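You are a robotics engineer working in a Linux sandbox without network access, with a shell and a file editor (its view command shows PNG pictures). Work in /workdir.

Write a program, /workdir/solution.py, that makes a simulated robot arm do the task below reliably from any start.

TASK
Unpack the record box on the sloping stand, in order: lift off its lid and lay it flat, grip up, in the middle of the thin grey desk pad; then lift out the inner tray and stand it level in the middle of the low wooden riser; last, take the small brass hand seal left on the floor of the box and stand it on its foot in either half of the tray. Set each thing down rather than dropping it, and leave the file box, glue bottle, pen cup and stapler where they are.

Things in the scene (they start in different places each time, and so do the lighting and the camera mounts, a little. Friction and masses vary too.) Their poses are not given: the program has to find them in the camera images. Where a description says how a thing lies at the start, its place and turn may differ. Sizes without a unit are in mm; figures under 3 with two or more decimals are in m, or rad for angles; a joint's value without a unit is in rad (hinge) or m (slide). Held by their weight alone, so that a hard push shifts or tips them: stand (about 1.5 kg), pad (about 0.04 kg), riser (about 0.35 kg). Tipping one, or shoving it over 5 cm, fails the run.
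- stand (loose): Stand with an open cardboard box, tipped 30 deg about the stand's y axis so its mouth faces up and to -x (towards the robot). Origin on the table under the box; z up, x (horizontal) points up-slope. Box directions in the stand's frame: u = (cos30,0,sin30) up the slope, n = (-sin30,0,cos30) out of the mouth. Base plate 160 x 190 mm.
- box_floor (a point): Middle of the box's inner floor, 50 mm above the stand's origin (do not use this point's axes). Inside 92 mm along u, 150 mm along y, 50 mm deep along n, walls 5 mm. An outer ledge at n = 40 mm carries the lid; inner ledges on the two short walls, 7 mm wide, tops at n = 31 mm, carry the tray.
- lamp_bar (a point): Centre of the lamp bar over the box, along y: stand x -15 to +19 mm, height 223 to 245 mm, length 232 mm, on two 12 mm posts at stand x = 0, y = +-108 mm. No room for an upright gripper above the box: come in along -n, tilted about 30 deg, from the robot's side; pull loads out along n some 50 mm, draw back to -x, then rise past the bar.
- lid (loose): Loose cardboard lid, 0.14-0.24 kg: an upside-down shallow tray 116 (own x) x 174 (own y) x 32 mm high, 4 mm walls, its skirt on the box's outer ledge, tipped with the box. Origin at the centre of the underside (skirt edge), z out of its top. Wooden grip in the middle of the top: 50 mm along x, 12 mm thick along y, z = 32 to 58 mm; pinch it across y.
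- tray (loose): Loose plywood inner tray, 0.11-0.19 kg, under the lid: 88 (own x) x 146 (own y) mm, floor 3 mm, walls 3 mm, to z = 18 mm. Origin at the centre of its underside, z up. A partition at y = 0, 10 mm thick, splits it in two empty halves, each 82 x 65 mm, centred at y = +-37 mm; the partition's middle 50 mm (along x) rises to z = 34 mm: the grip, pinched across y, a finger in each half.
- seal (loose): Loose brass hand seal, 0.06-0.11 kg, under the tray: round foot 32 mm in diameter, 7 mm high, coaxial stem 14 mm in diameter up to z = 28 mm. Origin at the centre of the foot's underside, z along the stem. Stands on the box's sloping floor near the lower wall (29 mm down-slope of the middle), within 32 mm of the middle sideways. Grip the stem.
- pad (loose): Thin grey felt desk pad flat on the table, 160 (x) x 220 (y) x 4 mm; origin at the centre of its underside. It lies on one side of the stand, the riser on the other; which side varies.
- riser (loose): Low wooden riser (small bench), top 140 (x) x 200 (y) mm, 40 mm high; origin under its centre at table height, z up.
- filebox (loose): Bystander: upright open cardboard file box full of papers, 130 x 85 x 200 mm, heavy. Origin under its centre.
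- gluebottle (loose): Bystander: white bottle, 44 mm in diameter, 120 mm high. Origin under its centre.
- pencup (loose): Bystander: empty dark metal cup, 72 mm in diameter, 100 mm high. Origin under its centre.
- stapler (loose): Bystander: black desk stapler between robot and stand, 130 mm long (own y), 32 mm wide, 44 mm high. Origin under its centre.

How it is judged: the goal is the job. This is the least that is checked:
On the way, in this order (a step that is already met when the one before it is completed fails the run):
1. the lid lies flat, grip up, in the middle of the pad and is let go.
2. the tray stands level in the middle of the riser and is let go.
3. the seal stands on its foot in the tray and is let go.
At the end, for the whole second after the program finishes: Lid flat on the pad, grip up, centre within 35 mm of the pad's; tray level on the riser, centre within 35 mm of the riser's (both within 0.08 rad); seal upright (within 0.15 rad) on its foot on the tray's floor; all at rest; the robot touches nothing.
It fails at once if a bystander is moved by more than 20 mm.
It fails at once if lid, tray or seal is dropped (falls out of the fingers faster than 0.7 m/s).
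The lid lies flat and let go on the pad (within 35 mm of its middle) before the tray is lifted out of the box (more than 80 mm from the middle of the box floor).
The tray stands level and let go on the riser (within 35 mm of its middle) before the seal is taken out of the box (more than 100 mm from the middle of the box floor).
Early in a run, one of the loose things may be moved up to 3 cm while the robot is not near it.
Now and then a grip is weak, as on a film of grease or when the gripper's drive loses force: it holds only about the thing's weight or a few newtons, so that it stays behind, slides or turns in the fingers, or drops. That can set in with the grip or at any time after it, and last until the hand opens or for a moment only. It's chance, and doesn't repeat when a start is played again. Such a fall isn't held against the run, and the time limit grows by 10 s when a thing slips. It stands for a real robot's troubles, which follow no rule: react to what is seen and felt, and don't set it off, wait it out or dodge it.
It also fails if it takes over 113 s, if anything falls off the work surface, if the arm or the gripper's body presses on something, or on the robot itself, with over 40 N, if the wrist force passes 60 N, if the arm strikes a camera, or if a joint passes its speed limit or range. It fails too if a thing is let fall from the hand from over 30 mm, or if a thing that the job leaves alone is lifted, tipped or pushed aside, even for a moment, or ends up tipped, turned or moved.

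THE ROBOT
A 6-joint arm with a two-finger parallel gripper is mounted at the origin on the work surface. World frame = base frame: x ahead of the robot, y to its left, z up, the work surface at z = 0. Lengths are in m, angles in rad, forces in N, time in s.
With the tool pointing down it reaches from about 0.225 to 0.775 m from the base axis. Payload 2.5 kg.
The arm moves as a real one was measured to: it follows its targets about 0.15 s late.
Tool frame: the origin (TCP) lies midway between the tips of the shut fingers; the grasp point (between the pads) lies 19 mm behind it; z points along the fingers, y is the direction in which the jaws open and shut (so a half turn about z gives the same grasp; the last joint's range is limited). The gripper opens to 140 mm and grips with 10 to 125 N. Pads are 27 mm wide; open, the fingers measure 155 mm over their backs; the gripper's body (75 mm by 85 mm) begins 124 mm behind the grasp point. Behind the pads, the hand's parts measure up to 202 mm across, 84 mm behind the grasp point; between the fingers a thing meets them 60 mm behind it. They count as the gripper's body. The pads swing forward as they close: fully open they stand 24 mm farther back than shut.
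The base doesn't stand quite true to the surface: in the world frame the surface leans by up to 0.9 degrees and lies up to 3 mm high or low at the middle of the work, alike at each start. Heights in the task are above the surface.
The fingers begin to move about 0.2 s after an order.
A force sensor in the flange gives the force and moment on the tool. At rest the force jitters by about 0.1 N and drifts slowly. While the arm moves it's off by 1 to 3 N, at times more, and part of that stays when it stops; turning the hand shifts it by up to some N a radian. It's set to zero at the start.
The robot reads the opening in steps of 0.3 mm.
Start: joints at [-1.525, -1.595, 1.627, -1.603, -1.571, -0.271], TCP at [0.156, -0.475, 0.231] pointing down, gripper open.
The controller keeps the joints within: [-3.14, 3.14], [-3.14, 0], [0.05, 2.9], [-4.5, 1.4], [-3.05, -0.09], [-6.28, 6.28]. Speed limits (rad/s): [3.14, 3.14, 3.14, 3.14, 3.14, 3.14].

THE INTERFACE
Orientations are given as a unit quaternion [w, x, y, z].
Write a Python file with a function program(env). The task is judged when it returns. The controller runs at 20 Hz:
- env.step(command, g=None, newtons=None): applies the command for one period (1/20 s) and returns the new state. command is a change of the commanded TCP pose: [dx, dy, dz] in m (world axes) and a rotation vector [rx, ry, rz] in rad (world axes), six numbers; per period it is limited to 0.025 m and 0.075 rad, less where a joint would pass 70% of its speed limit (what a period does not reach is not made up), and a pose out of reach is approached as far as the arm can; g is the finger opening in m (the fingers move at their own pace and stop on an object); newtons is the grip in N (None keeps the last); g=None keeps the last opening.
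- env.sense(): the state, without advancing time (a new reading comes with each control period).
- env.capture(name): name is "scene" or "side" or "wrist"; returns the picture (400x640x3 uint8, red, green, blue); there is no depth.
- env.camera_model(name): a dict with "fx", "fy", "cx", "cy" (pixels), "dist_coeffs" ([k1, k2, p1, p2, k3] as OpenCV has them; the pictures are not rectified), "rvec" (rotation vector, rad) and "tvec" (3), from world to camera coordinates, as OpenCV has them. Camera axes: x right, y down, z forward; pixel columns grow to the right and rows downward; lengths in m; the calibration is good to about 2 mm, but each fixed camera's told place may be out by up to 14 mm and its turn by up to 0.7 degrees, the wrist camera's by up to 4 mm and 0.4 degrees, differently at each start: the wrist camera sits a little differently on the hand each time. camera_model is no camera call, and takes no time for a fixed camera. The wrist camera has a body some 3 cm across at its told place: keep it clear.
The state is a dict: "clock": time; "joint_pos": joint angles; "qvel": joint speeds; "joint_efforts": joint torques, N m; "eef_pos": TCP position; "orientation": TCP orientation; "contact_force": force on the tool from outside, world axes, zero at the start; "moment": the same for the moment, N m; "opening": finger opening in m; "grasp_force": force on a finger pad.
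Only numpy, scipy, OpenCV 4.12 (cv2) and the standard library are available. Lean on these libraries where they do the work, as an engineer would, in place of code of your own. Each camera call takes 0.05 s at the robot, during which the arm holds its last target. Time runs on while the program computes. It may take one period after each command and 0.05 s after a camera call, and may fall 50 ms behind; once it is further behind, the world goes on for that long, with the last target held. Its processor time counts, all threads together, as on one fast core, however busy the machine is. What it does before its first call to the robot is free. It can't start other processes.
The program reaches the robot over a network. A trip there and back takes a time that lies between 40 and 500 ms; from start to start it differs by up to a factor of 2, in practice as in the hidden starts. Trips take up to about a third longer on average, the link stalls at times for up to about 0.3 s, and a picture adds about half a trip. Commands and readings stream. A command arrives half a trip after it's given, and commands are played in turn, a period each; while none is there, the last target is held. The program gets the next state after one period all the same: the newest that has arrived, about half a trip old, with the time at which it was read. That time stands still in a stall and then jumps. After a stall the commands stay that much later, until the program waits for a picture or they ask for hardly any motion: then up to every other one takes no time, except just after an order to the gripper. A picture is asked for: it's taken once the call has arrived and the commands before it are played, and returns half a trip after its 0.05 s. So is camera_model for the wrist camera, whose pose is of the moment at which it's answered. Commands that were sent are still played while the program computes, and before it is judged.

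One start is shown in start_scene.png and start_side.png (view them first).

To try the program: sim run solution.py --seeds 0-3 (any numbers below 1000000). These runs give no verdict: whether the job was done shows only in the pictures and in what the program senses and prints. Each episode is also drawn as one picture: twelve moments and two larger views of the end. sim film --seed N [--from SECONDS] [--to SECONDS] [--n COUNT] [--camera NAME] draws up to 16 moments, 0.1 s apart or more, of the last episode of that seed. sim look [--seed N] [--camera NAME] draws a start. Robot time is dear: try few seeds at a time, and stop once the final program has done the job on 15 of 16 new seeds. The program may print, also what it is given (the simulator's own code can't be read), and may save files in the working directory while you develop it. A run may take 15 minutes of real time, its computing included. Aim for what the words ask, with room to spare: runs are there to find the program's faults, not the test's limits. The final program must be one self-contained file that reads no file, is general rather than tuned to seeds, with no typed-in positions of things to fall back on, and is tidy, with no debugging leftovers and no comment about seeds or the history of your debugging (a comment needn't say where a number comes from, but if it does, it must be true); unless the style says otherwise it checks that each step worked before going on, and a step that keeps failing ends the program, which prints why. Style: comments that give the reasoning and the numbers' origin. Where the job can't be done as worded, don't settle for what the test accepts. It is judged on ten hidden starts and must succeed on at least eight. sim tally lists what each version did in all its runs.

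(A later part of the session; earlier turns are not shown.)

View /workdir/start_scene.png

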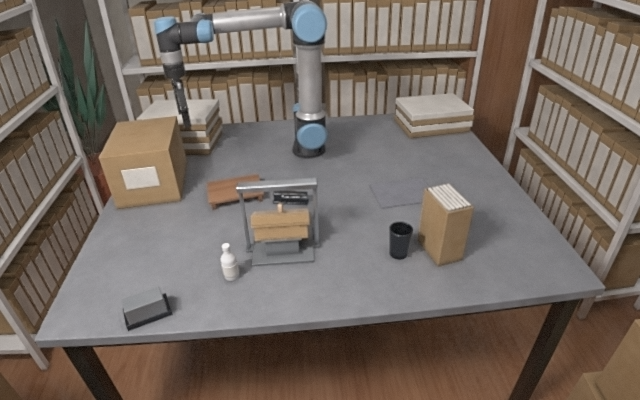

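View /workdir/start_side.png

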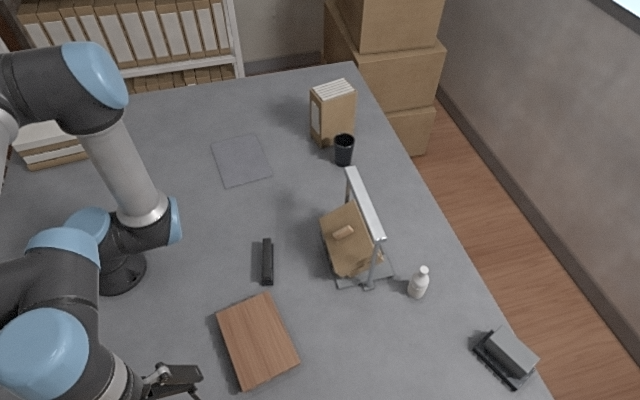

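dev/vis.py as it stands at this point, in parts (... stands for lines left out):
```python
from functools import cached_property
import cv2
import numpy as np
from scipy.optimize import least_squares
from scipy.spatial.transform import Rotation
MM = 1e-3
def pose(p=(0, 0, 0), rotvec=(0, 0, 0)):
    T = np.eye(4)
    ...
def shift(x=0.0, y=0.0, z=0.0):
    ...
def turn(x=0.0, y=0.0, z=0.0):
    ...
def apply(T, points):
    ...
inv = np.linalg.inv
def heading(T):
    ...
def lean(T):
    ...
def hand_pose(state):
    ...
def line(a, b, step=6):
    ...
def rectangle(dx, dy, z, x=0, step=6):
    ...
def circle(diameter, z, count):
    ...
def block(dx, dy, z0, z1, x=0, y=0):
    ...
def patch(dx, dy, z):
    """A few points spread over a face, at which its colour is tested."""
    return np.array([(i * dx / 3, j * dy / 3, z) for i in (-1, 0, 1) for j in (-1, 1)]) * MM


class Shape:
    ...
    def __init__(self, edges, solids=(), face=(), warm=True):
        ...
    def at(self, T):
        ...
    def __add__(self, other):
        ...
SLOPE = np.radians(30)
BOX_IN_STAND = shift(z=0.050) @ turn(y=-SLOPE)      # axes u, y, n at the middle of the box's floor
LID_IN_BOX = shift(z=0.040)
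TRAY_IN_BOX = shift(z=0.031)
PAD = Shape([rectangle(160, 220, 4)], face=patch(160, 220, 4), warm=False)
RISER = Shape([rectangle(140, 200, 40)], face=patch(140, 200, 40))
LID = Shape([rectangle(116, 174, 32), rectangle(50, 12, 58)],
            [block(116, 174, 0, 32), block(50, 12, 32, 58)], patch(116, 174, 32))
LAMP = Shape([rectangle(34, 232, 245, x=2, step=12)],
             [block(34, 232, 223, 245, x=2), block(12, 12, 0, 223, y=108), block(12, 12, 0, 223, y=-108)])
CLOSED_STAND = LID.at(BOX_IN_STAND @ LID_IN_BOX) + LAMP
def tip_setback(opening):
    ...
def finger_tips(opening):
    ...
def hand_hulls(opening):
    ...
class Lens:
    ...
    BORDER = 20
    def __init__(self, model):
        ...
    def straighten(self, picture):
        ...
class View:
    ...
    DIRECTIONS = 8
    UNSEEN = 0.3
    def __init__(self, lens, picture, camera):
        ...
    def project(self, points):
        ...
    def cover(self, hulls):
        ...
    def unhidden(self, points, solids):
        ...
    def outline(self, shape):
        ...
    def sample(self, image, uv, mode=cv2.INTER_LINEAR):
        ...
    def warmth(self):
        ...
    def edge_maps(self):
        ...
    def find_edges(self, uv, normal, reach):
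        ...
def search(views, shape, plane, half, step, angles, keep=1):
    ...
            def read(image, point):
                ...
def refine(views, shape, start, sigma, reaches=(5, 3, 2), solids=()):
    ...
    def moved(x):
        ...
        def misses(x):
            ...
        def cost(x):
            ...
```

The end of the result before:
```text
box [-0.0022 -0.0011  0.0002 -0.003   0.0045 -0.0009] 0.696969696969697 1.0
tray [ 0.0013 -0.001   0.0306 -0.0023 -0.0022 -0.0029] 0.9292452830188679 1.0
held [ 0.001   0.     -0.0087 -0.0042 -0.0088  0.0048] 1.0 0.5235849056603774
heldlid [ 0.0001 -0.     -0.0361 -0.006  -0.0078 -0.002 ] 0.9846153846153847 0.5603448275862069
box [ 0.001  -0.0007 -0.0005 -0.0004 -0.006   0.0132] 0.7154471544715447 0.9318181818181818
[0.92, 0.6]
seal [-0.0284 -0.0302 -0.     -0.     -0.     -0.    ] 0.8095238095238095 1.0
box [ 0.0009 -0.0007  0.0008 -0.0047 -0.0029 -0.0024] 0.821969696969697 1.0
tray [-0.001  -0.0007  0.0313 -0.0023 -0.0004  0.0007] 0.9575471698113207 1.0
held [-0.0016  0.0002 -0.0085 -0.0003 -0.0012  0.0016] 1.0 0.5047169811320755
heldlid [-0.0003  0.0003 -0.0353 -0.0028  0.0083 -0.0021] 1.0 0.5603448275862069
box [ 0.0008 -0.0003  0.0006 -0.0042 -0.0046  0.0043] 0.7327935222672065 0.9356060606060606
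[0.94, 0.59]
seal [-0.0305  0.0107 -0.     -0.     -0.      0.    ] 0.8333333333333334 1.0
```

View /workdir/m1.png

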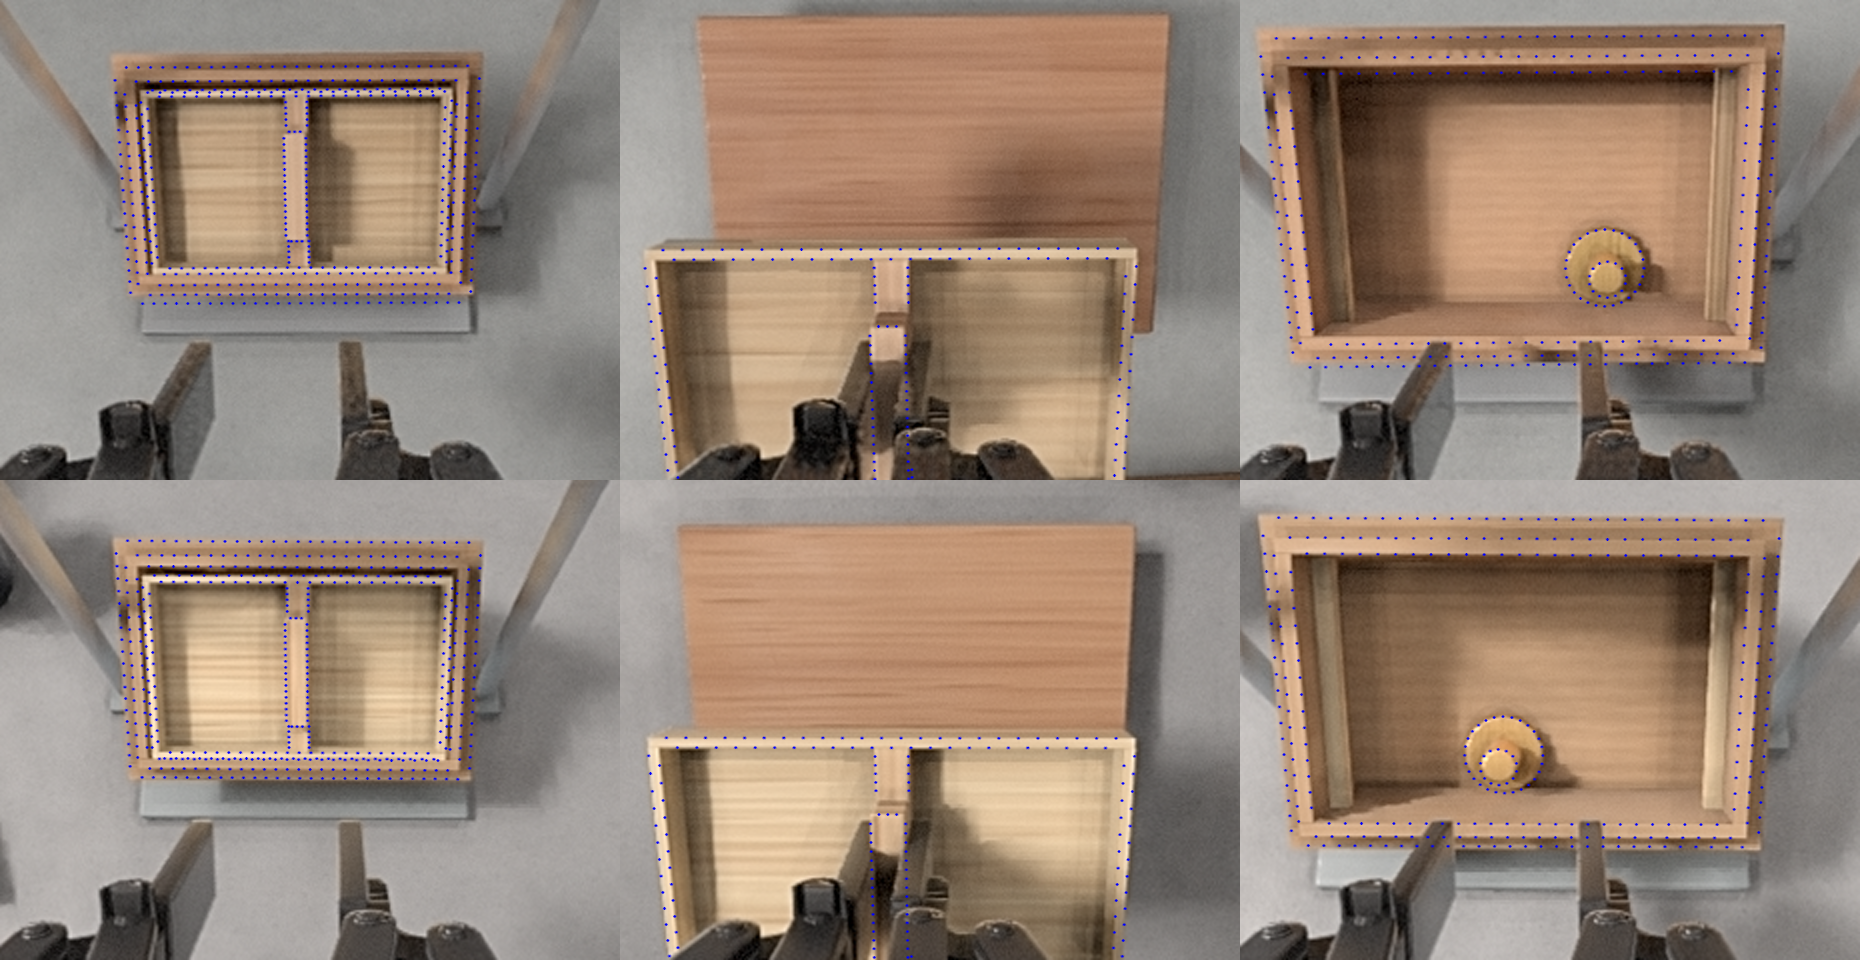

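```bash
cd /workdir; cat > solution.py <<'E'
"""Unpack the record box: lid onto the pad, tray onto the riser, seal into the tray.

Everything is found with the wrist camera, by fitting the edges of each thing's known shape.
Each thing goes through one loop: look, grip, carry, set down by touch, look again. A thing that
slipped out of the fingers, or lies badly, is found where it came to rest and goes round again.

Poses are 4x4 matrices in the frame of the work surface. The hand's frame is the tool frame turned
over, so that it matches the frame of a thing held upright: z runs back up the hand, the jaws move
along y, and the camera is on the +x side.
"""
from dataclasses import dataclass
from functools import cached_property
from typing import NamedTuple

import cv2
import numpy as np
from numpy.linalg import inv, norm
from scipy.optimize import least_squares
from scipy.spatial.transform import Rotation

MM = 1e-3


class Failure(Exception):
    """The job cannot go on; the message says why."""


class Slip(Exception):
    """The thing is not in the fingers."""


# ------------------------------------------------------------------------------------------ poses

def pose(p=(0, 0, 0), rotvec=(0, 0, 0)):
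    T = np.eye(4)
    T[:3, :3] = cv2.Rodrigues(np.array(rotvec, float))[0]
    T[:3, 3] = p
    return T


def shift(x=0.0, y=0.0, z=0.0):
    return pose((x, y, z))


def turn(x=0.0, y=0.0, z=0.0):
    return pose(rotvec=(x, y, z))


def apply(T, points):
    return np.asarray(points) @ T[:3, :3].T + T[:3, 3]


def heading(T):
    """Turn about the vertical, read from the y axis, which stays level on the slope too."""
    return np.arctan2(-T[0, 1], T[1, 1])


def lean(T):
    return np.arccos(np.clip(T[2, 2], -1, 1))


def level(T, z):
    """The upright pose at height z with the place and heading of T."""
    return shift(T[0, 3], T[1, 3], z) @ turn(z=heading(T))


def apart(A, B):
    """Distance in plan."""
    return norm(A[:2, 3] - B[:2, 3])


def to_vector(T):
    return np.r_[T[:3, 3], Rotation.from_matrix(T[:3, :3]).as_euler("ZYX")]


def from_vector(v):
    return pose(v[:3], Rotation.from_euler("ZYX", v[3:]).as_rotvec())


# The work surface in the base frame. It is alike at each start, and was measured by touching down
# on the pad and the riser in seven places.
SURFACE = pose((0, 0, 0.0089), (-0.005, 0.014, 0))


# ----------------------------------------------------------------------------------------- shapes
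# Sizes are in mm here, and come from the task unless a comment says otherwise.

def line(a, b, step=6):
    """Rows of (point, direction) along an edge, without its ends, where edges mix."""
    a, b = np.array(a, float), np.array(b, float)
    length = norm(b - a)
    count = max(2, round(length / step))
    t = (np.arange(count)[:, None] + 1) / (count + 1)
    return np.hstack([(a + t * (b - a)) * MM, np.tile((b - a) / length, (count, 1))])


def rectangle(dx, dy, z, x=0, step=6):
    c = [(x + i * dx / 2, j * dy / 2, z) for i, j in ((-1, -1), (1, -1), (1, 1), (-1, 1))]
    return np.vstack([line(c[k - 1], c[k], step) for k in range(4)])


def circle(diameter, z, count):
    a = np.linspace(0, 2 * np.pi, count, endpoint=False)
    c, s, r = np.cos(a), np.sin(a), diameter / 2 * MM
    return np.column_stack([r * c, r * s, np.full(count, z * MM), -s, c, np.zeros(count)])


def block(dx, dy, z0, z1, x=0, y=0):
    """A solid box, as its pose and half sizes."""
    return shift(x * MM, y * MM, (z0 + z1) / 2 * MM), np.array([dx, dy, z1 - z0]) / 2 * MM


def corners(dx, dy, z0, z1):
    return np.array([(i * dx / 2, j * dy / 2, z) for i in (-1, 1) for j in (-1, 1) for z in (z0, z1)]) * MM


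def patch(dx, dy, z):
    """A few points spread over a face, at which its colour is tested."""
    return np.array([(i * dx / 3, j * dy / 3, z) for i in (-1, 0, 1) for j in (-1, 1)]) * MM


class Shape:
    """What a camera sees of a thing: edges, solids that hide edges, and a warm or grey face."""

    def __init__(self, edges, solids=(), face=(), warm=True):
        self.edges, self.solids = np.vstack(edges), list(solids)
        self.face, self.warm = np.reshape(face, (-1, 3)), warm

    def at(self, T):
        edges = np.hstack([apply(T, self.edges[:, :3]), self.edges[:, 3:] @ T[:3, :3].T])
        return Shape([edges], [(T @ S, half) for S, half in self.solids], apply(T, self.face), self.warm)

    def __add__(self, other):
        return Shape([self.edges, other.edges], self.solids + other.solids,
                     np.vstack([self.face, other.face]), self.warm)


@dataclass(frozen=True, eq=False)
class Thing:
    """One of the three things to move (m). The fingertips stop 3 to 4 mm short of the face below
    its grip, so that as much of the grip as possible is between the pads."""
    name: str
    shape: Shape
    hull: np.ndarray     # corners of its main body
    seat: np.ndarray     # its pose in the box at the start
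    grasp: np.ndarray    # the hand's pose on it
    thickness: float     # of the grip
    pull: float          # along the box's axis, to clear the rim


BOX_IN_STAND = shift(z=0.050) @ turn(y=-np.radians(30))     # axes u, y, n, at the middle of the floor

LID = Thing("lid",
            Shape([rectangle(116, 174, 32), rectangle(50, 12, 58, step=4)],
                  [block(116, 174, 0, 32), block(50, 12, 32, 58)], patch(116, 174, 32)),
            corners(116, 174, 0, 32), shift(z=0.040), shift(z=0.035), 0.012, 0.050)
TRAY = Thing("tray",
             Shape([rectangle(88, 146, 18), rectangle(82, 140, 18), rectangle(50, 10, 34, step=3)]
                   + [line((s * 25, y, 18), (s * 41, y, 18), 3) for s in (-1, 1) for y in (-5, 5)],
                   [block(50, 10, 0, 34)], patch(88, 146, 18)),
             corners(88, 146, 0, 18), shift(z=0.031), shift(z=0.007), 0.010, 0.050)
# The seal's foot all but touches the lower wall: gripping 2 mm up-slope keeps the pads 5 mm off it.
SEAL = Thing("seal",
             Shape([circle(32, 7, 28), circle(14, 28, 14)], [block(12, 12, 7, 28)], patch(24, 24, 7)),
             corners(32, 32, 0, 7), shift(x=-0.029), shift(0.002, 0, 0.010), 0.014, 0.070)

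PAD = Shape([rectangle(160, 220, 4)], face=patch(160, 220, 4), warm=False)
RISER = Shape([rectangle(138, 198, 40)], face=patch(140, 200, 40))    # its top measures 1 % small in pictures
LAMP = Shape([rectangle(34, 232, 245, x=2, step=12)],
             [block(34, 232, 223, 245, x=2), block(12, 12, 0, 223, y=108), block(12, 12, 0, 223, y=-108)])
CLOSED_STAND = LID.shape.at(BOX_IN_STAND @ LID.seat) + LAMP
PAD_TOP, RISER_TOP, TRAY_FLOOR = shift(z=0.004), shift(z=0.040), shift(z=0.003)

# Points on the stand that the hand has to stay clear of: the bar, its posts, and the box's rim.
STAND_POINTS = np.vstack([rectangle(34, 232, z, x=2)[:, :3] for z in (223, 245)]
                         + [line((0, y, 0), (0, y, 223))[:, :3] for y in (-108, 108)]
                         + [apply(BOX_IN_STAND, rectangle(102, 160, 50)[:, :3])])


def tip_setback(opening):
    """How far the fingertips stand behind the TCP: they swing on an arc, to 24 mm when fully open."""
    return 0.024 * (opening / 0.140) ** 2.5


def finger_tips(opening):
    """The ends of the two pads, 27 mm wide and, by the pictures, 7 mm thick. Drawn 2 mm farther
    back, they make the camera's depth agree with the depth at which the fingers touched the lid."""
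    y, z = opening / 2 / MM, tip_setback(opening) / MM + 2
    edges = []
    for s in (-1, 1):
        face, back = (13.5, s * y, z), (13.5, s * (y + 7), z)
        edges += [line(face, (-13.5, s * y, z), 2), line(face, back, 1), line(back, np.add(back, (0, 0, 25)), 3)]
    return Shape(edges, [block(27, 7, z, z + 65, y=s * (y + 3.5)) for s in (-1, 1)])


def finger_hulls(opening):
    """Point sets whose outlines cover the fingers in the wrist picture; sized against the pictures."""
    y, z = opening / 2 / MM, tip_setback(opening) / MM
    pads = [(14, y, z), (14, y + 8, z), (14, y, z + 65), (14, y + 8, z + 65)]
    knuckles = [(19, y + 2, z + 52), (19, y + 18, z + 52), (19, 5, 140), (19, 25, 140)]
    links = [(10, y + 4, z + 54), (10, y + 32, z + 54), (14, 20, 140), (14, y / 2 + 56, 140)]
    return [np.array([(i * a, s * b, c) for a, b, c in part for i in (-1, 1)]) * MM
            for part in (pads, knuckles, links) for s in (-1, 1)]


# The hand at its working opening: pads, linkage, body, and the camera with its bracket.
HAND_SOLIDS = [block(27, 52, 0, 50), block(40, 140, 50, 143), block(85, 85, 143, 350),
               block(100, 40, 205, 245, x=50, y=-20)]


# ----------------------------------------------------------------------------------------- vision

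class Lens:
    """Takes the distortion out of the pictures, onto a canvas a little larger than they are."""
    BORDER = 20

    def __init__(self, model):
        K = np.array([[model["fx"], 0, model["cx"]], [0, model["fy"], model["cy"]], [0, 0, 1]])
        self.K = K + np.array([[0, 0, self.BORDER], [0, 0, self.BORDER], [0, 0, 0]])
        size = (640 + 2 * self.BORDER, 400 + 2 * self.BORDER)
        self.maps = cv2.initUndistortRectifyMap(K, np.array(model["dist_coeffs"]), None, self.K, size, cv2.CV_32FC1)
        x, y = self.maps
        self.valid = ((x > 2) & (x < 637) & (y > 2) & (y < 397)).astype(np.uint8)

    def straighten(self, picture):
        return cv2.remap(picture, *self.maps, cv2.INTER_CUBIC, borderMode=cv2.BORDER_REPLICATE)


class Fit(NamedTuple):
    pose: np.ndarray
    support: float       # share of the edge points in sight that lie on an edge of the picture
    seen: float          # share of the edge points that are in sight

    @property
    def merit(self):
        return self.support * min(1.0, self.seen / 0.7) ** 0.5

    def holds(self, seen=0.4):
        """Right fits score about 0.75 to 1 and wrong ones about 0.3 to 0.6."""
        return self.support >= 0.68 and self.seen >= seen


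# How far a fit may stray from its start (x, y, z in m; turns about them in rad).
FLAT = (0.01, 0.01, 0, 0, 0, 0.1)
FREE = (0.02, 0.02, 0.02, 0.3, 0.3, 0.2)
PINCHED = (0.005, 0.001, 0.005, 0.01, 0.2, 0.01)     # flat pads let it slide, and turn about y only


class View:
    """One wrist picture, with the pose of the camera that took it."""
    DIRECTIONS = 8
    UNSEEN = 0.3         # edge score where nothing can be seen: more than bare table, less than an edge

    def __init__(self, lens, picture, camera):
        self.camera = camera
        self.P = lens.K @ inv(camera)[:3]
        # Lab, since the pad often differs from the table in tint only.
        self.lab = cv2.cvtColor(lens.straighten(picture).astype(np.float32) / 255, cv2.COLOR_RGB2Lab)
        self.free = lens.valid.copy()

    def project(self, points):
        h = points @ self.P[:, :3].T + self.P[:, 3]
        return h[:, :2] / np.maximum(h[:, 2:], MM)

    def cover(self, points):
        """Leave the outline of these points out of all later measurements."""
        hull = cv2.convexHull(self.project(points).round().astype(np.int32))
        cv2.fillConvexPoly(self.free, hull, 0)
        cv2.polylines(self.free, [hull], True, 0, 5)

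    def unhidden(self, shape):
        """Which edge points the shape's own solids do not hide (ray against box, by slabs)."""
        clear = np.ones(len(shape.edges), bool)
        for T, half in shape.solids:
            points, eye = apply(inv(T), shape.edges[:, :3]), apply(inv(T), self.camera[:3, 3])
            inner = half - 0.3 * MM      # so that a solid does not hide the edges that lie on it
            t = (np.array([-inner, inner])[:, None] - points) / (eye - points + 1e-12)
            enter, leave = t.min(0).max(1), t.max(0).min(1)
            clear &= (enter > leave) | (leave < 0)
        return clear

    def outline(self, shape):
        """The edge points in the picture, and the unit normals to their edges."""
        uv = self.project(shape.edges[:, :3])
        d = self.project(shape.edges[:, :3] + MM * shape.edges[:, 3:]) - uv
        d /= norm(d, axis=1, keepdims=True) + 1e-12
        return uv, np.column_stack([-d[:, 1], d[:, 0]])

    @cached_property
    def warmth(self):
        """1 on cardboard, wood and brass, 0 on grey; chroma over lightness holds in shadow too."""
        L, a, b = cv2.split(cv2.GaussianBlur(self.lab, (0, 0), 1.5))
        return np.clip((np.hypot(a, b) * (b > 0) / (L + 16) - 0.10) / 0.08, 0, 1)

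    @cached_property
    def edge_maps(self):
        """Per direction, how clearly an edge runs that way, from 0 to 1. The score saturates, so
        that the pad's faint outline counts about as much as the stapler's strong one."""
        smooth = cv2.GaussianBlur(self.lab, (0, 0), 0.8)
        gx, gy = (cv2.Sobel(smooth, -1, *d, scale=1 / 8) for d in ((1, 0), (0, 1)))
        energy = []
        for a in np.arange(self.DIRECTIONS) * np.pi / self.DIRECTIONS:
            c, s = np.cos(a), np.sin(a)
            along = np.zeros((9, 9), np.float32)
            cv2.line(along, (round(4 + 4 * s), round(4 - 4 * c)), (round(4 - 4 * s), round(4 + 4 * c)), 1)
            g = cv2.filter2D(cv2.addWeighted(gx, c, gy, s, 0), -1, along / along.sum())
            energy.append(cv2.transform(g * g, np.ones((1, 3))))
        crosswise = np.roll(energy, self.DIRECTIONS // 2, axis=0)
        return [cv2.dilate(e / (e + 2 * x + 0.5), np.ones((3, 3))) for e, x in zip(energy, crosswise)]

    def search(self, shape, plane, half, step, angles=(0,), count=3):
        """Try the shape all over a grid in the plane, at each angle about the plane's z axis, and
        return the best few poses. Over the grid, one point of the shape maps into the picture by
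        a homography, so one warp reads its score at all places at once."""
        xs, ys = (np.arange(-round(h / step), round(h / step) + 1) * step for h in half)
        first, basis = plane[:3, :2] @ (xs[0], ys[0]), self.P[:, :3] @ plane[:3, :2] * step
        maps = [np.where(self.free, m, np.float32(self.UNSEEN)) for m in self.edge_maps]
        colour = np.where(self.free, self.warmth if shape.warm else 1 - self.warmth, np.float32(0.6))

        def read(image, point):
            H = np.column_stack([basis, self.P @ np.append(point + first, 1)])
            return cv2.warpPerspective(image, H, (len(xs), len(ys)), borderValue=self.UNSEEN,
                                       flags=cv2.INTER_NEAREST | cv2.WARP_INVERSE_MAP)

        peaks = []
        for angle in angles:
            placed = shape.at(plane @ turn(z=angle))
            normal = self.outline(placed)[1]
            bins = np.round(np.arctan2(normal[:, 1], normal[:, 0]) / np.pi * self.DIRECTIONS).astype(int)
            used = np.flatnonzero(self.unhidden(placed))
            used = used[::max(1, len(used) // 32)]
            score = np.mean([read(maps[bins[i] % self.DIRECTIONS], placed.edges[i, :3]) for i in used], 0)
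            score *= 0.5 + 0.5 * np.mean([read(colour, p) for p in placed.face], 0)
            for _ in range(count):
                _, value, _, (i, j) = cv2.minMaxLoc(score)
                peaks.append((value, i, j, angle))
                cv2.circle(score, (i, j), 4, 0, -1)
        best = []
        for _, i, j, angle in sorted(peaks, reverse=True):
            if len(best) < count and all(np.hypot(i - b[0], j - b[1]) > 4 for b in best):
                best.append((i, j, angle))
        return [plane @ shift(xs[i], ys[j]) @ turn(z=angle) for i, j, angle in best]

    def find_edges(self, uv, normal, reach):
        """Along each normal: the offset (px) of the nearest strong edge within reach, and its slope."""
        steps = np.arange(-reach - 1, reach + 1.1, 0.5)
        grid = uv[:, None] + steps[None, :, None] * normal[:, None]
        tangent = (normal[:, ::-1] * (1, -1))[:, None]
        profile = np.mean([cv2.remap(self.lab, np.float32(grid + k * tangent), None, cv2.INTER_LINEAR)
                           for k in range(-2, 3)], 0)
        slope = norm(profile[:, 3:] - profile[:, :-3], axis=2) / 1.5
        where = (steps[3:] + steps[:-3])[1:-1] / 2
        lo, mid, hi = slope[:, :-2], slope[:, 1:-1], slope[:, 2:]
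        peak = mid * ((mid >= lo) & (mid >= hi))
        offset = where + 0.25 * np.clip((hi - lo) / np.maximum(2 * mid - lo - hi, 1e-6), -1, 1)
        best = np.arange(len(uv)), np.argmax(peak / (1 + (where / reach) ** 2), axis=1)
        return offset[best], peak[best]

    def refine(self, shape, start, freedom, reaches=(5, 3, 2)):
        """Pull the shape's edges onto the picture's, matching afresh with an ever shorter reach."""
        def moved(x):
            return start @ pose(*np.split(x * freedom, 2))

        def misses(x):
            return (self.project(apply(moved(x), points)) * normal).sum(1) - goal

        def cost(x):
            # A Cauchy loss on the edges alone, so that shadows cannot drag the fit; x is the prior.
            r = misses(x) / (0.25 * reach)
            return np.r_[slope / (slope + 1.5) * np.sign(r) * np.sqrt(np.log1p(r * r)), x]

        x = np.zeros(6)
        for reach in reaches:
            placed = shape.at(moved(x))
            uv, normal = self.outline(placed)
            seen = self.unhidden(placed) & (cv2.remap(self.free, np.float32(uv[None]), None, cv2.INTER_NEAREST)[0] > 0)
            if seen.sum() < 10:
                return Fit(start, 0.0, 0.0)
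            points, uv, normal = shape.edges[seen, :3], uv[seen], normal[seen]
            offset, slope = self.find_edges(uv, normal, reach)
            goal = (uv * normal).sum(1) + offset
            x = least_squares(cost, x, method="lm", ftol=1e-4, xtol=1e-3, max_nfev=120).x
        return Fit(moved(x), float(np.mean((np.abs(misses(x)) < 1.2) & (slope > 1.0))), float(seen.mean()))

    def locate(self, shape, guess, half, angle=0.1):
        """The best fit in the guess's own plane, within half (m, along x and y) and angle of it."""
        angles = np.linspace(-angle, angle, 1 + 2 * round(angle / 0.05))
        starts = self.search(shape, guess, half, 0.0015, angles)
        return best_of(self.refine(shape, T, FLAT, (3, 2, 2)) for T in starts)


def best_of(fits):
    return max(fits, key=lambda fit: fit.merit, default=Fit(np.eye(4), 0.0, 0.0))


# ------------------------------------------------------------------------------------------ robot

FAST, CARRY, SLOW = 0.40, 0.28, 0.08     # m/s: empty in the open, loaded, and in or near the box
TURN_RATE = 0.9                          # rad/s, against the 1.5 that a command may ask for
OPEN = 0.036                             # 11 mm each side of the seal's stem, yet fits a tray half
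GRIP = 25                                # N: ten times the heaviest lid


class Robot:
    """The arm, hand and wrist camera. It keeps the commanded pose, since commands are changes of it."""
    PERIOD = 0.05

    def __init__(self, env):
        self.env = env
        self.state = env.sense()
        self.target = self.hand
        self.opening = None
        self.load = None
        model = env.camera_model("wrist")
        self.lens = Lens(model)
        self.mount = inv(SURFACE @ self.hand) @ inv(pose(model["tvec"], model["rvec"]))

    @property
    def hand(self):
        tool = Rotation.from_quat(self.state["orientation"], scalar_first=True)
        return inv(SURFACE) @ pose(self.state["eef_pos"], tool.as_rotvec()) @ turn(x=np.pi)

    @property
    def force(self):
        return np.array(self.state["contact_force"])

    def step(self, target=None):
        target = self.target if target is None else target
        old, new = SURFACE @ self.target, SURFACE @ target
        rotation = Rotation.from_matrix(new[:3, :3] @ old[:3, :3].T).as_rotvec()
        self.state = self.env.step(np.r_[new[:3, 3] - old[:3, 3], rotation], g=self.opening, newtons=GRIP)
        self.target = target
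        # A firm grip reads 2 mm under the thing's thickness; without the thing, the jaws run shut.
        if self.load and self.state["opening"] < self.load.thickness / 2:
            self.load = None
            raise Slip

    def wait(self, done, seconds):
        """Hold still until done() is true. Readings come late, so waiting for them beats timing."""
        for _ in range(round(seconds / self.PERIOD)):
            if done():
                return True
            self.step()
        return done()

    def arrived(self):
        miss = np.abs(to_vector(inv(self.target) @ self.hand))
        return miss[:3].max() < 1.2 * MM and miss[3:].max() < 0.004

    def stream(self, legs):
        """Run through (pose, speed) legs. A 0.45 s window rounds the corners, starts and stops."""
        points, times = [to_vector(self.target)], [0.0]
        for T, speed in legs:
            points.append(to_vector(T))
            d = points[-1] - points[-2]
            times.append(times[-1] + max(norm(d[:3]) / speed, norm(d[3:]) / TURN_RATE, 1e-3))
        window = np.hanning(11)[1:-1]
        ticks = np.arange(2 - len(window), times[-1] / self.PERIOD + len(window)) * self.PERIOD
        path = [np.convolve(np.interp(ticks, times, c), window / window.sum(), "valid") for c in np.transpose(points)]
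        calm = self.force
        for v in np.transpose(path):
            self.step(from_vector(v))
            # Turning the hand shifts the force reading by up to about 12 N, hence the wide limit.
            if norm(self.force - calm) > 25:
                self.step(self.hand)
                raise Failure("the hand ran into something")

    def move(self, *legs):
        for _ in range(3):
            self.stream(legs)
            if self.wait(self.arrived, 1.5):
                return
            # The controller does not make up what a joint's speed limit cut off.
            self.target, legs = self.hand, [(legs[-1][0], SLOW)]
        raise Failure(f"the arm does not reach {self.target[:3, 3].round(3)}")

    def feel(self, direction, distance):
        """Creep along direction for at most distance; say whether something stopped the hand.

        Contact is stiff, 10 to 15 N/mm as measured, and news of it is late. So the command never
        leads the last position read by over 1.5 mm, which bounds the force whatever the delay."""
        calm, start, direction = self.force, self.target, np.array(direction, float)
        sent = done = 0.0
        for _ in range(round(20 / self.PERIOD)):
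            sent = min(distance, sent + np.clip(done + 1.5 * MM - sent, 0, 0.5 * MM))
            self.step(shift(*direction * sent) @ start)
            done = (self.hand[:3, 3] - start[:3, 3]) @ direction
            if (calm - self.force) @ direction > 5:      # moving alone shifts it by up to 3 N
                self.step(shift(*direction * done) @ start)
                return True
            if done > distance - 0.5 * MM:
                return False
        raise Failure("the arm does not follow its commands")

    def grip(self, thing):
        self.opening = 0.0
        self.wait(lambda: self.state["opening"] < thing.thickness + 1 * MM, 2.0)
        self.load = thing
        self.wait(lambda: self.state["grasp_force"] > 0.8 * GRIP, 0.3)
        if self.state["opening"] > thing.thickness + 4 * MM:      # shut on something else
            raise Slip

    def release(self):
        self.load, self.opening = None, OPEN
        if not self.wait(lambda: self.state["opening"] > OPEN - 6 * MM, 2.5):
            raise Failure("the hand does not open")

    def look(self):
        picture = self.env.capture("wrist")
        self.state = self.env.sense()
        view = View(self.lens, picture, self.hand @ self.mount)
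        for points in finger_hulls(self.state["opening"]):
            view.cover(apply(self.hand, points))
        return view

    def calibrate(self):
        """The camera sits up to 4 mm off its told place: correct that from where the wide-open
        fingertips appear. Tilt looks like shift on so short a mark, so it is left alone."""
        view = View(self.lens, self.env.capture("wrist"), self.mount)
        fit = view.refine(finger_tips(self.state["opening"]), np.eye(4),
                          (0.003, 0.003, 0.003, 0, 0, 0.005), (8, 4, 2, 2))
        good = fit.support > 0.85 and norm(fit.pose[:3, 3]) < 9 * MM
        if good:
            self.mount = inv(fit.pose) @ self.mount
        return good


# -------------------------------------------------------------------------------------------- job

HIGH = 0.280         # the empty fingertips travel 35 mm above the lamp bar, the tallest thing
LOW = 0.130          # loads travel with their underside just above the glue bottle, to fall less far
HOVER = 0.050        # above the support, with room for a load that has slid or turned in the fingers
FRONT, SIDE = -0.125, 0.235      # in the stand's frame: the lid's corner (105 mm out) clears a post
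CENTRED = 0.015      # a thing farther than this from its goal is set down again (35 mm is the limit)
TRIES = 4

# Camera stations over the reach in front of the robot: near half, far half, then the two flanks.
STATIONS = [shift(0.38, 0, 0.48), shift(0.43, 0, 0.42) @ turn(y=-0.44),
            shift(0.42, 0.22, 0.42) @ turn(z=0.4), shift(0.42, -0.22, 0.42) @ turn(z=-0.4)]
HALF_TURN = np.radians(np.arange(-90, 90, 5))


class Job:
    def __init__(self, env):
        self.robot = Robot(env)
        self.stand = self.pad = self.riser = self.tray = None

    def say(self, text):
        print(f"{self.robot.state['clock']:5.1f} s  {text}")

    def run(self):
        self.survey()
        for thing in (LID, TRAY, SEAL):
            self.deliver(thing)

    @property
    def box(self):
        return self.stand @ BOX_IN_STAND

    # Getting about

    def travel(self, goal):
        """Take the empty hand to a pose in the open, over the top of everything unless it is near."""
        start, legs = self.robot.target, []
        if apart(start, goal) > 0.05:
            legs = [(shift(z=HIGH - T[2, 3]) @ T, FAST) for T in (start, goal) if T[2, 3] < HIGH]
        self.robot.move(*legs, (goal, 0.25 if goal[2, 3] < HIGH else FAST))

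    def clearance(self, hand):
        """The least gap between the hand at this pose and the stand or the riser's edge."""
        points = np.vstack([apply(self.stand, STAND_POINTS), apply(self.riser, RISER.edges[:, :3])])
        return min((np.abs(apply(inv(hand @ T), points)) - half).max(1).min() for T, half in HAND_SOLIDS)

    def easiest(self, hands):
        """Of hand poses that would all do, the one with room (20 mm is plenty) and the least turn."""
        hands = [H for H in hands if abs(heading(H)) < 2.0]
        return max(hands, key=lambda H: min(self.clearance(H), 0.020) - 0.002 * abs(heading(H)))

    def route(self, start, goal):
        """Places at carrying height that lead from start to goal round the front of the stand."""
        a, b = (apply(inv(self.stand), T[:3, 3]) for T in (start, goal))
        same_side = a[1] * b[1] > 0 and min(abs(a[1]), abs(b[1])) > 0.19
        in_stand = a[0] > FRONT and abs(a[1]) < 0.1
        gates = [self.stand @ shift(FRONT, np.clip(y, -SIDE, SIDE)) for x, y, _ in (a, b) if x > FRONT and not same_side]
        return [level(T, LOW) for T in ([] if in_stand else [start]) + gates + [goal]]

    # Seeing

    def survey(self):
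        """Find the stand, the riser and the pad, from as many stations as it takes. One of them may
        be moved meanwhile, so each picture is fitted alone, and each is measured again before use."""
        robot = self.robot
        calibrated = robot.calibrate()
        robot.opening = OPEN if calibrated else None
        rise = [(shift(z=0.10) @ robot.target, FAST)]
        fits = dict.fromkeys(("stand", "riser", "pad"), best_of([]))
        for station in STATIONS:
            robot.move(*rise, (station, FAST))
            rise = []
            if not calibrated:
                calibrated = robot.calibrate()
                if not calibrated:
                    continue
                robot.release()
            view = robot.look()
            for name, shape in (("stand", CLOSED_STAND), ("riser", RISER), ("pad", PAD)):
                if not fits[name].holds(0.7):
                    angles = HALF_TURN[np.abs(HALF_TURN) < 0.9] if name == "stand" else HALF_TURN
                    starts = view.search(shape, shift(0.52), (0.27, 0.55), 0.006, angles, 4)
                    others = [f.pose for other, f in fits.items() if other != name and f.holds()]
                    starts = [T for T in starts if all(apart(T, U) > 0.15 for U in others)]
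                    fits[name] = best_of([fits[name]] + [view.refine(shape, T, FLAT) for T in starts])
            if all(fit.holds(0.7) for fit in fits.values()):
                break
        if not calibrated:
            raise Failure("the fingertips cannot be made out, so the wrist camera cannot be calibrated")
        for name, fit in fits.items():
            if not fit.holds():
                raise Failure(f"the {name} is not to be seen")
            self.say(f"{name} at {fit.pose[:2, 3].round(3)}, turned {heading(fit.pose):.2f}")
        self.stand, self.riser, self.pad = (fit.pose for fit in fits.values())

    def find_in_box(self, thing):
        """The thing's pose if it is seated in the box, else None. From this station the camera
        looks square into the box, between the lamp bar and the fingertips."""
        self.travel(self.box @ shift(-0.060, 0, 0.135))
        half = {LID: (0.035, 0.035), TRAY: (0.008, 0.008), SEAL: (0.012, 0.062)}[thing]
        fit = self.robot.look().locate(thing.shape, self.box @ thing.seat, half, 0 if thing is SEAL else 0.1)
        return fit.pose if fit.holds() else None

    def find_stand(self):
        """Place the stand from close by, by its lid, which has 3 mm of play on the box."""
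        for _ in range(3):
            lid = self.find_in_box(LID)
            if lid is None:
                raise Failure("the lid is not on the box")
            # The lid's plane is the surveyed one, so its place in that plane may hide a shift along x.
            before = self.stand
            fit = self.robot.look().refine(LID.shape.at(BOX_IN_STAND @ LID.seat), before, FLAT, (8, 5, 3, 2))
            self.stand = fit.pose
            if apart(before, self.stand) < 0.008:
                return self.box @ LID.seat
        raise Failure("the stand will not hold still")

    def find_support(self, thing, view, at):
        """Measure the pad or riser again from what shows of it round the thing, which is at `at`."""
        view.cover(apply(at, thing.hull))
        shape, guess = (PAD, self.pad) if thing is LID else (RISER, self.riser)
        fit = view.locate(shape, guess, (0.035, 0.035), 0.15)
        if fit.holds(0.3):
            self.pad, self.riser = (fit.pose, self.riser) if thing is LID else (self.pad, fit.pose)

    def find_in_hand(self, thing, view):
        """The thing's pose in the hand's frame, or None. It may have slid or turned between the pads."""
        hand = self.robot.hand
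        gripped = hand @ inv(thing.grasp)
        fit = view.refine(thing.shape, gripped, PINCHED)
        if fit.support < 0.85:
            edgewise = turn(x=np.pi / 2)
            starts = view.search(thing.shape.at(inv(edgewise) @ inv(thing.grasp)), hand @ shift(z=-0.008) @ edgewise,
                                 (0.024, 0.016), 0.002, np.radians(np.arange(-48, 49, 4)), 5)
            fit = best_of([fit] + [view.refine(thing.shape, T @ inv(edgewise) @ inv(thing.grasp), PINCHED) for T in starts])
        return inv(hand) @ fit.pose if fit.holds(0.25) else None

    def ground(self, thing, T):
        """The level face under a thing at T: the surface, the pad, the riser or the tray's floor."""
        faces = [(self.pad @ PAD_TOP, (0.080, 0.110)), (self.riser @ RISER_TOP, (0.070, 0.100))]
        if thing is SEAL:
            faces.append((self.tray @ TRAY_FLOOR, (0.044, 0.073)))
        return max([0.0] + [F[2, 3] for F, half in faces if (np.abs(apply(inv(F), T[:3, 3])[:2]) < half).all()])

    def find_loose(self, thing, view, near, half):
        """Search round `near` for a thing that fell, and may lie askew on something."""
        fits = []
        if thing is SEAL:
            for height in (0.0, 0.042):
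                for T in view.search(thing.shape, level(near, height), (half, half), 0.002, count=4):
                    if abs(self.ground(thing, T) - height) < 0.01:
                        fits.append(view.refine(thing.shape, level(T, self.ground(thing, T)), FLAT, (3, 2, 2)))
            return best_of(fits)
        planes = [level(near, 0.0), level(near, 0.03)]
        if apart(near, self.stand) < 0.2:
            planes.append(self.box @ shift(z=0.05))
        starts = [T for plane in planes for T in view.search(thing.shape, plane, (half, half), 0.004, HALF_TURN, 2)]
        for tip in ((0, 0), (0.4, 0), (-0.4, 0), (0, 0.4), (0, -0.4)):
            fits += [fit for T in starts
                     if self.possible(thing, (fit := view.refine(thing.shape, T @ turn(*tip), FREE, (12, 8, 5, 3, 2))).pose)]
            if best_of(fits).merit > 0.85:
                break
        return best_of(fits)

    def possible(self, thing, T):
        """The riser and the box have much the outline of the lid or tray at another distance; a fit
        to them puts the thing under the surface, deep in the box or in mid-air."""
        lowest = apply(T, thing.hull)[:, 2].min()
        u, y, n = apply(inv(self.box), T[:3, 3])
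        if abs(u) < 0.07 and abs(y) < 0.09:
            return -0.015 < n - thing.seat[2, 3] < 0.035
        return -0.008 < lowest < 0.052 and lean(T) < 0.9

    def find_fallen(self, thing, near):
        """Where a thing that left the hand about `near` has come to rest."""
        if apart(near, self.stand) < 0.15:
            seated = self.find_in_box(thing)
            if seated is not None:
                return seated
        for dx, dy in ((0, 0), (-0.12, 0), (0, 0.15), (0, -0.15)):
            spot = shift(near[0, 3] + dx, near[1, 3] + dy)
            self.travel(self.station_over(spot, HIGH))
            fit = self.find_loose(thing, self.robot.look(), spot, 0.16)
            if fit.holds():
                return fit.pose
        raise Failure(f"the {thing.name} fell, and is nowhere to be seen with its grip up")

    @staticmethod
    def station_over(T, height):
        """A hand pose from which T shows above the fingertips, and no nearer the base than 0.27 m."""
        H = level(T, height) @ shift(-0.05)
        H[:2, 3] *= max(1.0, 0.27 / norm(H[:2, 3]))
        return H

    # Handling

    def goal(self, thing):
        """Where the thing belongs: of the ways round, or tray halves, the one easiest on the hand."""
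        if thing is SEAL:
            goals = [self.tray @ TRAY_FLOOR @ shift(y=y) @ turn(z=a) for y in (-0.037, 0.037) for a in (0, np.pi)]
            goals.sort(key=lambda T: apart(T, self.stand))
        else:
            top = self.pad @ PAD_TOP if thing is LID else self.riser @ RISER_TOP
            goals = [top, top @ turn(z=np.pi)]
        return self.easiest([T @ thing.grasp for T in goals]) @ inv(thing.grasp)

    def pick(self, thing, at):
        """Grip the thing at `at`, coming in along its own z axis."""
        robot = self.robot
        in_box = thing is SEAL and lean(at) > 0.3
        if thing is SEAL:
            at = (self.box @ shift(*apply(inv(self.box), at[:3, 3]))) if in_box else shift(*at[:3, 3])
        turns = [0] if in_box else np.arange(-3, 4) * np.pi / 6 if thing is SEAL else [0, np.pi]
        hand = self.easiest([at @ turn(z=a) @ thing.grasp for a in turns])
        if self.clearance(hand) < 2 * MM:
            raise Failure(f"there is no room for the hand where the {thing.name} lies")
        above = hand @ shift(z=thing.pull)
        if apart(robot.target, above) > 0.09:
            self.travel(hand @ shift(z=0.14))
        robot.move((above, 0.15), (hand @ shift(z=0.004), SLOW))
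        if robot.feel(-hand[:3, 2], 0.004):
            robot.move((robot.target @ shift(z=0.002), SLOW))
        robot.grip(thing)

    def carry(self, thing):
        """Pull the thing out along its own z axis and take it to just above its goal. It stops 20 mm
        short, still over the support, so that the support's far corners show beyond it."""
        out = self.robot.target @ inv(thing.grasp) @ shift(z=thing.pull)
        hover = self.goal(thing) @ shift(0 if thing is SEAL else -0.020, 0, HOVER)
        legs = [(out, SLOW)] + [(T, CARRY) for T in self.route(out, hover)] + [(hover, 0.15)]
        self.robot.move(*[(T @ thing.grasp, speed) for T, speed in legs])

    def set_down(self, thing):
        """Lower the thing onto its goal until it is felt to touch, let go and lift the hand off."""
        robot = self.robot
        held, doubt = inv(thing.grasp), 0.005
        if thing is SEAL:
            # The fingers hide it. It may have slid by most of the 18 mm of stem between the pads;
            # if it has turned, its wide foot rights it.
            doubt = 0.018
        else:
            view = robot.look()
            seen = self.find_in_hand(thing, view)
            if seen is None:
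                doubt = 0.040
            else:
                held = seen
            self.find_support(thing, view, robot.hand @ held)
        hand = self.goal(thing) @ inv(held)
        robot.move((shift(z=doubt + 0.015) @ hand, 0.15), (shift(z=doubt) @ hand, SLOW))
        if not robot.feel((0, 0, -1), doubt + 0.012):
            raise Failure(f"nothing is felt under the {thing.name} where it should stand")
        self.say(f"{thing.name} touches {(robot.hand[2, 3] - hand[2, 3]) / MM:+.1f} mm from the expected height")
        robot.release()

    def check(self, thing):
        """The thing's pose if it lies flat at or near its goal, else None."""
        goal = self.goal(thing)
        self.travel(self.station_over(goal, goal[2, 3] + (0.12 if thing is SEAL else 0.19)))
        view = self.robot.look()
        fit = view.locate(thing.shape, goal, (0.04, 0.04), 0 if thing is SEAL else 0.2)
        if not fit.holds():
            return None
        if thing is not SEAL:
            self.find_support(thing, view, fit.pose)
        return fit.pose

    def deliver(self, thing):
        robot = self.robot
        at = self.find_stand() if thing is LID else self.find_in_box(thing)
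        if at is None:
            raise Failure(f"the {thing.name} is not to be seen in the box")
        for _ in range(TRIES):
            try:
                self.pick(thing, at)
                self.carry(thing)
                self.set_down(thing)
            except Slip:
                self.say(f"the {thing.name} slipped out of the fingers")
                robot.release()
            near = robot.hand
            robot.stream([(robot.target @ shift(z=0.06), 0.15)])
            at = self.check(thing) if apart(near, self.goal(thing)) < 0.06 else None
            if at is None:
                at = self.find_fallen(thing, near)
            goal = self.goal(thing)
            if apart(at, goal) < CENTRED and lean(at) < 0.05 and abs(at[2, 3] - goal[2, 3]) < 0.005:
                self.say(f"{thing.name} is in place, {apart(at, goal) / MM:.0f} mm from the middle")
                if thing is TRAY:
                    self.tray = at
                return
        raise Failure(f"the {thing.name} is still not in place after {TRIES} tries")


def program(env):
    job = Job(env)
    try:
        job.run()
        job.say("done")
    except Failure as failure:
        job.say(f"stopped: {failure}")
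E
python3 - <<'E'
s=open('/workdir/solution.py').read()
a=s.index('    def find_in_box'); b=s.index('    def find_support')
s=s[:a]+'''    def look_into_box(self):
        """From here the camera looks square into the box, between the lamp bar and the fingertips."""
        self.travel(self.box @ shift(-0.060, 0, 0.135))
        return self.robot.look()

    def find_stand(self):
        """Place the stand from close by, by its lid, and return the lid's pose."""
        for _ in range(3):
            fit = self.look_into_box().locate(LID.shape.at(BOX_IN_STAND @ LID.seat), self.stand, (0.035, 0.035), 0.15)
            if not fit.holds():
                raise Failure("the lid is not to be seen on the box")
            moved, self.stand = apart(self.stand, fit.pose), fit.pose
            if moved < 0.010:
                return self.box @ LID.seat
        raise Failure("the stand will not hold still")

    def find_in_box(self, thing):
        """The thing's pose if it is seated in the box, else None."""
        half, angle = ((0.012, 0.062), 0) if thing is SEAL else ((0.008, 0.008), 0.05)
        fit = self.look_into_box().locate(thing.shape, self.box @ thing.seat, half, angle)
        return fit.pose if fit.holds() else None

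'''+s[b:]
open('/workdir/solution.py','w').write(s)
E
cat > dev/rec.py <<'E'

_L={'log':[],'looks':[]}
_step=Robot.step
def _s(self,target=None):
    try: _step(self,target)
    finally: _L['log'].append((self.target,self.opening,self.state))
Robot.step=_s
_vi=View.__init__
def _v(self,lens,picture,camera):
    _vi(self,lens,picture,camera); j=_L['job']
    self.rec=dict(im=picture,camera=camera,state=j.robot.state,hand=j.robot.hand,fits=[],world=(j.stand,j.pad,j.riser,j.tray)); _L['looks'].append(self.rec)
View.__init__=_v
_rf=View.refine
def _r(self,shape,start,freedom,reaches=(5,3,2)):
    f=_rf(self,shape,start,freedom,reaches); self.rec['fits'].append((len(shape.edges),shape.edges,tuple(f))); return f
View.refine=_r
_ji=Job.__init__
def _j(self,env): _L['job']=self; _ji(self,env)
Job.__init__=_j
_program=program
def program(env):
    import pickle,zlib
    tag=zlib.crc32(np.array(env.camera_model('scene')['tvec']).tobytes())%100000; print('tag',tag)
    try: _program(env)
    finally:
        l=_L['job'].robot.lens; pickle.dump((_L['log'],_L['looks'],(l.K,l.maps[0][:0])),open(f'/workdir/dev/data/c_{tag}.pkl','wb'))
E
cat > dev/go.sh <<'E'
cd /workdir; cat solution.py $EXTRA dev/rec.py > dev/run.py; sim run dev/run.py --seeds $1
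E
cat > dev/show.py <<'E'
import sys,pickle,cv2,numpy as np
sys.path.insert(0,'/workdir'); from solution import *
MODEL=pickle.load(open('/workdir/dev/data/a_87562.pkl','rb'))[2]['model']; lens=Lens(MODEL)
def load(tag): return pickle.load(open(f'/workdir/dev/data/c_{tag}.pkl','rb'))[:2]
def view(k):
    v=View(lens,k['im'],k['camera'])
    for p in finger_hulls(k['state']['opening']): v.cover(apply(k['hand'],p))
    return v
def dots(im,v,sh,T,col):
    for q in v.outline(sh.at(T))[0]:
        if np.abs(q).max()<2000: cv2.circle(im,tuple(np.round(q*16).astype(int)),10,col,-1,cv2.LINE_AA,4)
def sheet(ims,name):
    while len(ims)%3: ims.append(ims[0]*0)
    cv2.imwrite(name,np.vstack([np.hstack(ims[i:i+3]) for i in range(0,len(ims),3)]))
if __name__=='__main__':
    log,looks=load(sys.argv[1]); t0,t1=(float(a) for a in (sys.argv[3:5] or (0,999))); ims=[]
    for i,k in enumerate(looks):
        if not t0<=k['state']['clock']<=t1: continue
        v=view(k); im=lens.straighten(k['im'])[...,::-1].copy(); txt=f"#{i} {k['state']['clock']:.1f}"
        for n in dict.fromkeys(f[0] for f in k['fits']):
            fs=sorted([f for f in k['fits'] if f[0]==n],key=lambda f:-Fit(*f[2]).merit); f=Fit(*fs[0][2]); txt+=f" [{n}:{f.support:.2f}/{f.seen:.2f}]"
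            dots(im,v,Shape([fs[0][1]]),f.pose,(255,0,0) if f.holds(0) else (0,0,255))
        cv2.putText(im,txt,(5,15),0,.5,(0,255,0),1,cv2.LINE_AA); ims.append(im)
    sheet(ims,sys.argv[2])
E
time bash dev/go.sh 0-3
```

```text
seed 0: ran (52.45 s, 1.68 s of it while the program computed)
  peaks (forces smoothed over 0.04 s; joint_speed as a share of its limit): {'wrist_N': 13.04, 'joint_speed': 0.61}
  printed:
    tag 81781
      3.0 s  stand at [0.482 0.06 ], turned 0.09
      3.0 s  riser at [ 0.488 -0.399], turned 0.04
      3.0 s  pad at [0.436 0.417], turned -0.05
     15.1 s  lid touches +0.2 mm from the expected height
     18.2 s  lid is in place, 0 mm from the middle
     30.8 s  tray touches +1.1 mm from the expected height
     33.8 s  tray is in place, 12 mm from the middle
     47.6 s  seal touches +5.7 mm from the expected height
     50.9 s  seal is in place, 1 mm from the middle
     50.9 s  done
seed 1: ran (79.67 s, 2.12 s of it while the program computed)
  peaks (forces smoothed over 0.04 s; joint_speed as a share of its limit): {'wrist_N': 13.03, 'joint_speed': 0.68}
  printed:
    tag 21635
      3.1 s  stand at [0.49  0.116], turned 0.56
      3.1 s  riser at [0.526 0.41 ], turned 0.18
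      3.1 s  pad at [ 0.544 -0.409], turned -0.09
     16.1 s  lid touches +1.3 mm from the expected height
     18.8 s  lid is in place, 3 mm from the middle
     32.0 s  tray touches +0.5 mm from the expected height
     43.1 s  tray touches +0.4 mm from the expected height
     54.3 s  tray touches +0.5 mm from the expected height
     57.4 s  tray is in place, 2 mm from the middle
     74.9 s  seal touches +0.2 mm from the expected height
     78.2 s  seal is in place, 2 mm from the middle
     78.2 s  done
seed 2: ran (54.21 s, 1.88 s of it while the program computed)
  peaks (forces smoothed over 0.04 s; joint_speed as a share of its limit): {'wrist_N': 16.59, 'joint_speed': 0.47}
  printed:
    tag 88645
      5.1 s  stand at [0.649 0.06 ], turned -0.22
      5.1 s  riser at [0.627 0.378], turned 0.09
      5.1 s  pad at [ 0.371 -0.298], turned -0.11
     17.2 s  lid touches +0.3 mm from the expected height
     19.9 s  lid is in place, 4 mm from the middle
     32.0 s  tray touches +0.7 mm from the expected height
     35.0 s  tray is in place, 0 mm from the middle
     49.5 s  seal touches -0.5 mm from the expected height
     52.7 s  seal is in place, 0 mm from the middle
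     52.7 s  done
seed 3: ran (69.99 s, 1.83 s of it while the program computed)
  peaks (forces smoothed over 0.04 s; joint_speed as a share of its limit): {'wrist_N': 22.46, 'joint_speed': 0.44}
  printed:
    tag 42051
      5.6 s  stand at [ 0.618 -0.049], turned -0.01
      5.6 s  riser at [ 0.333 -0.26 ], turned -0.09
      5.6 s  pad at [0.541 0.276], turned -0.10
     18.2 s  lid touches -0.1 mm from the expected height
     30.4 s  lid touches -0.3 mm from the expected height
     33.3 s  lid is in place, 5 mm from the middle
     46.1 s  tray touches +0.1 mm from the expected height
     49.4 s  tray is in place, 1 mm from the middle
     64.9 s  seal touches +0.7 mm from the expected height
     68.5 s  seal is in place, 1 mm from the middle
     68.5 s  done
seed 0 drawn, picture: /workdir/pics/film_18_0.png
seed 1 drawn, picture: /workdir/pics/film_18_1.png
seed 2 drawn, picture: /workdir/pics/film_18_2.png
seed 3 drawn, picture: /workdir/pics/film_18_3.png
4 run

real	1m15.132s
user	0m0.037s
sys	0m0.011s
```

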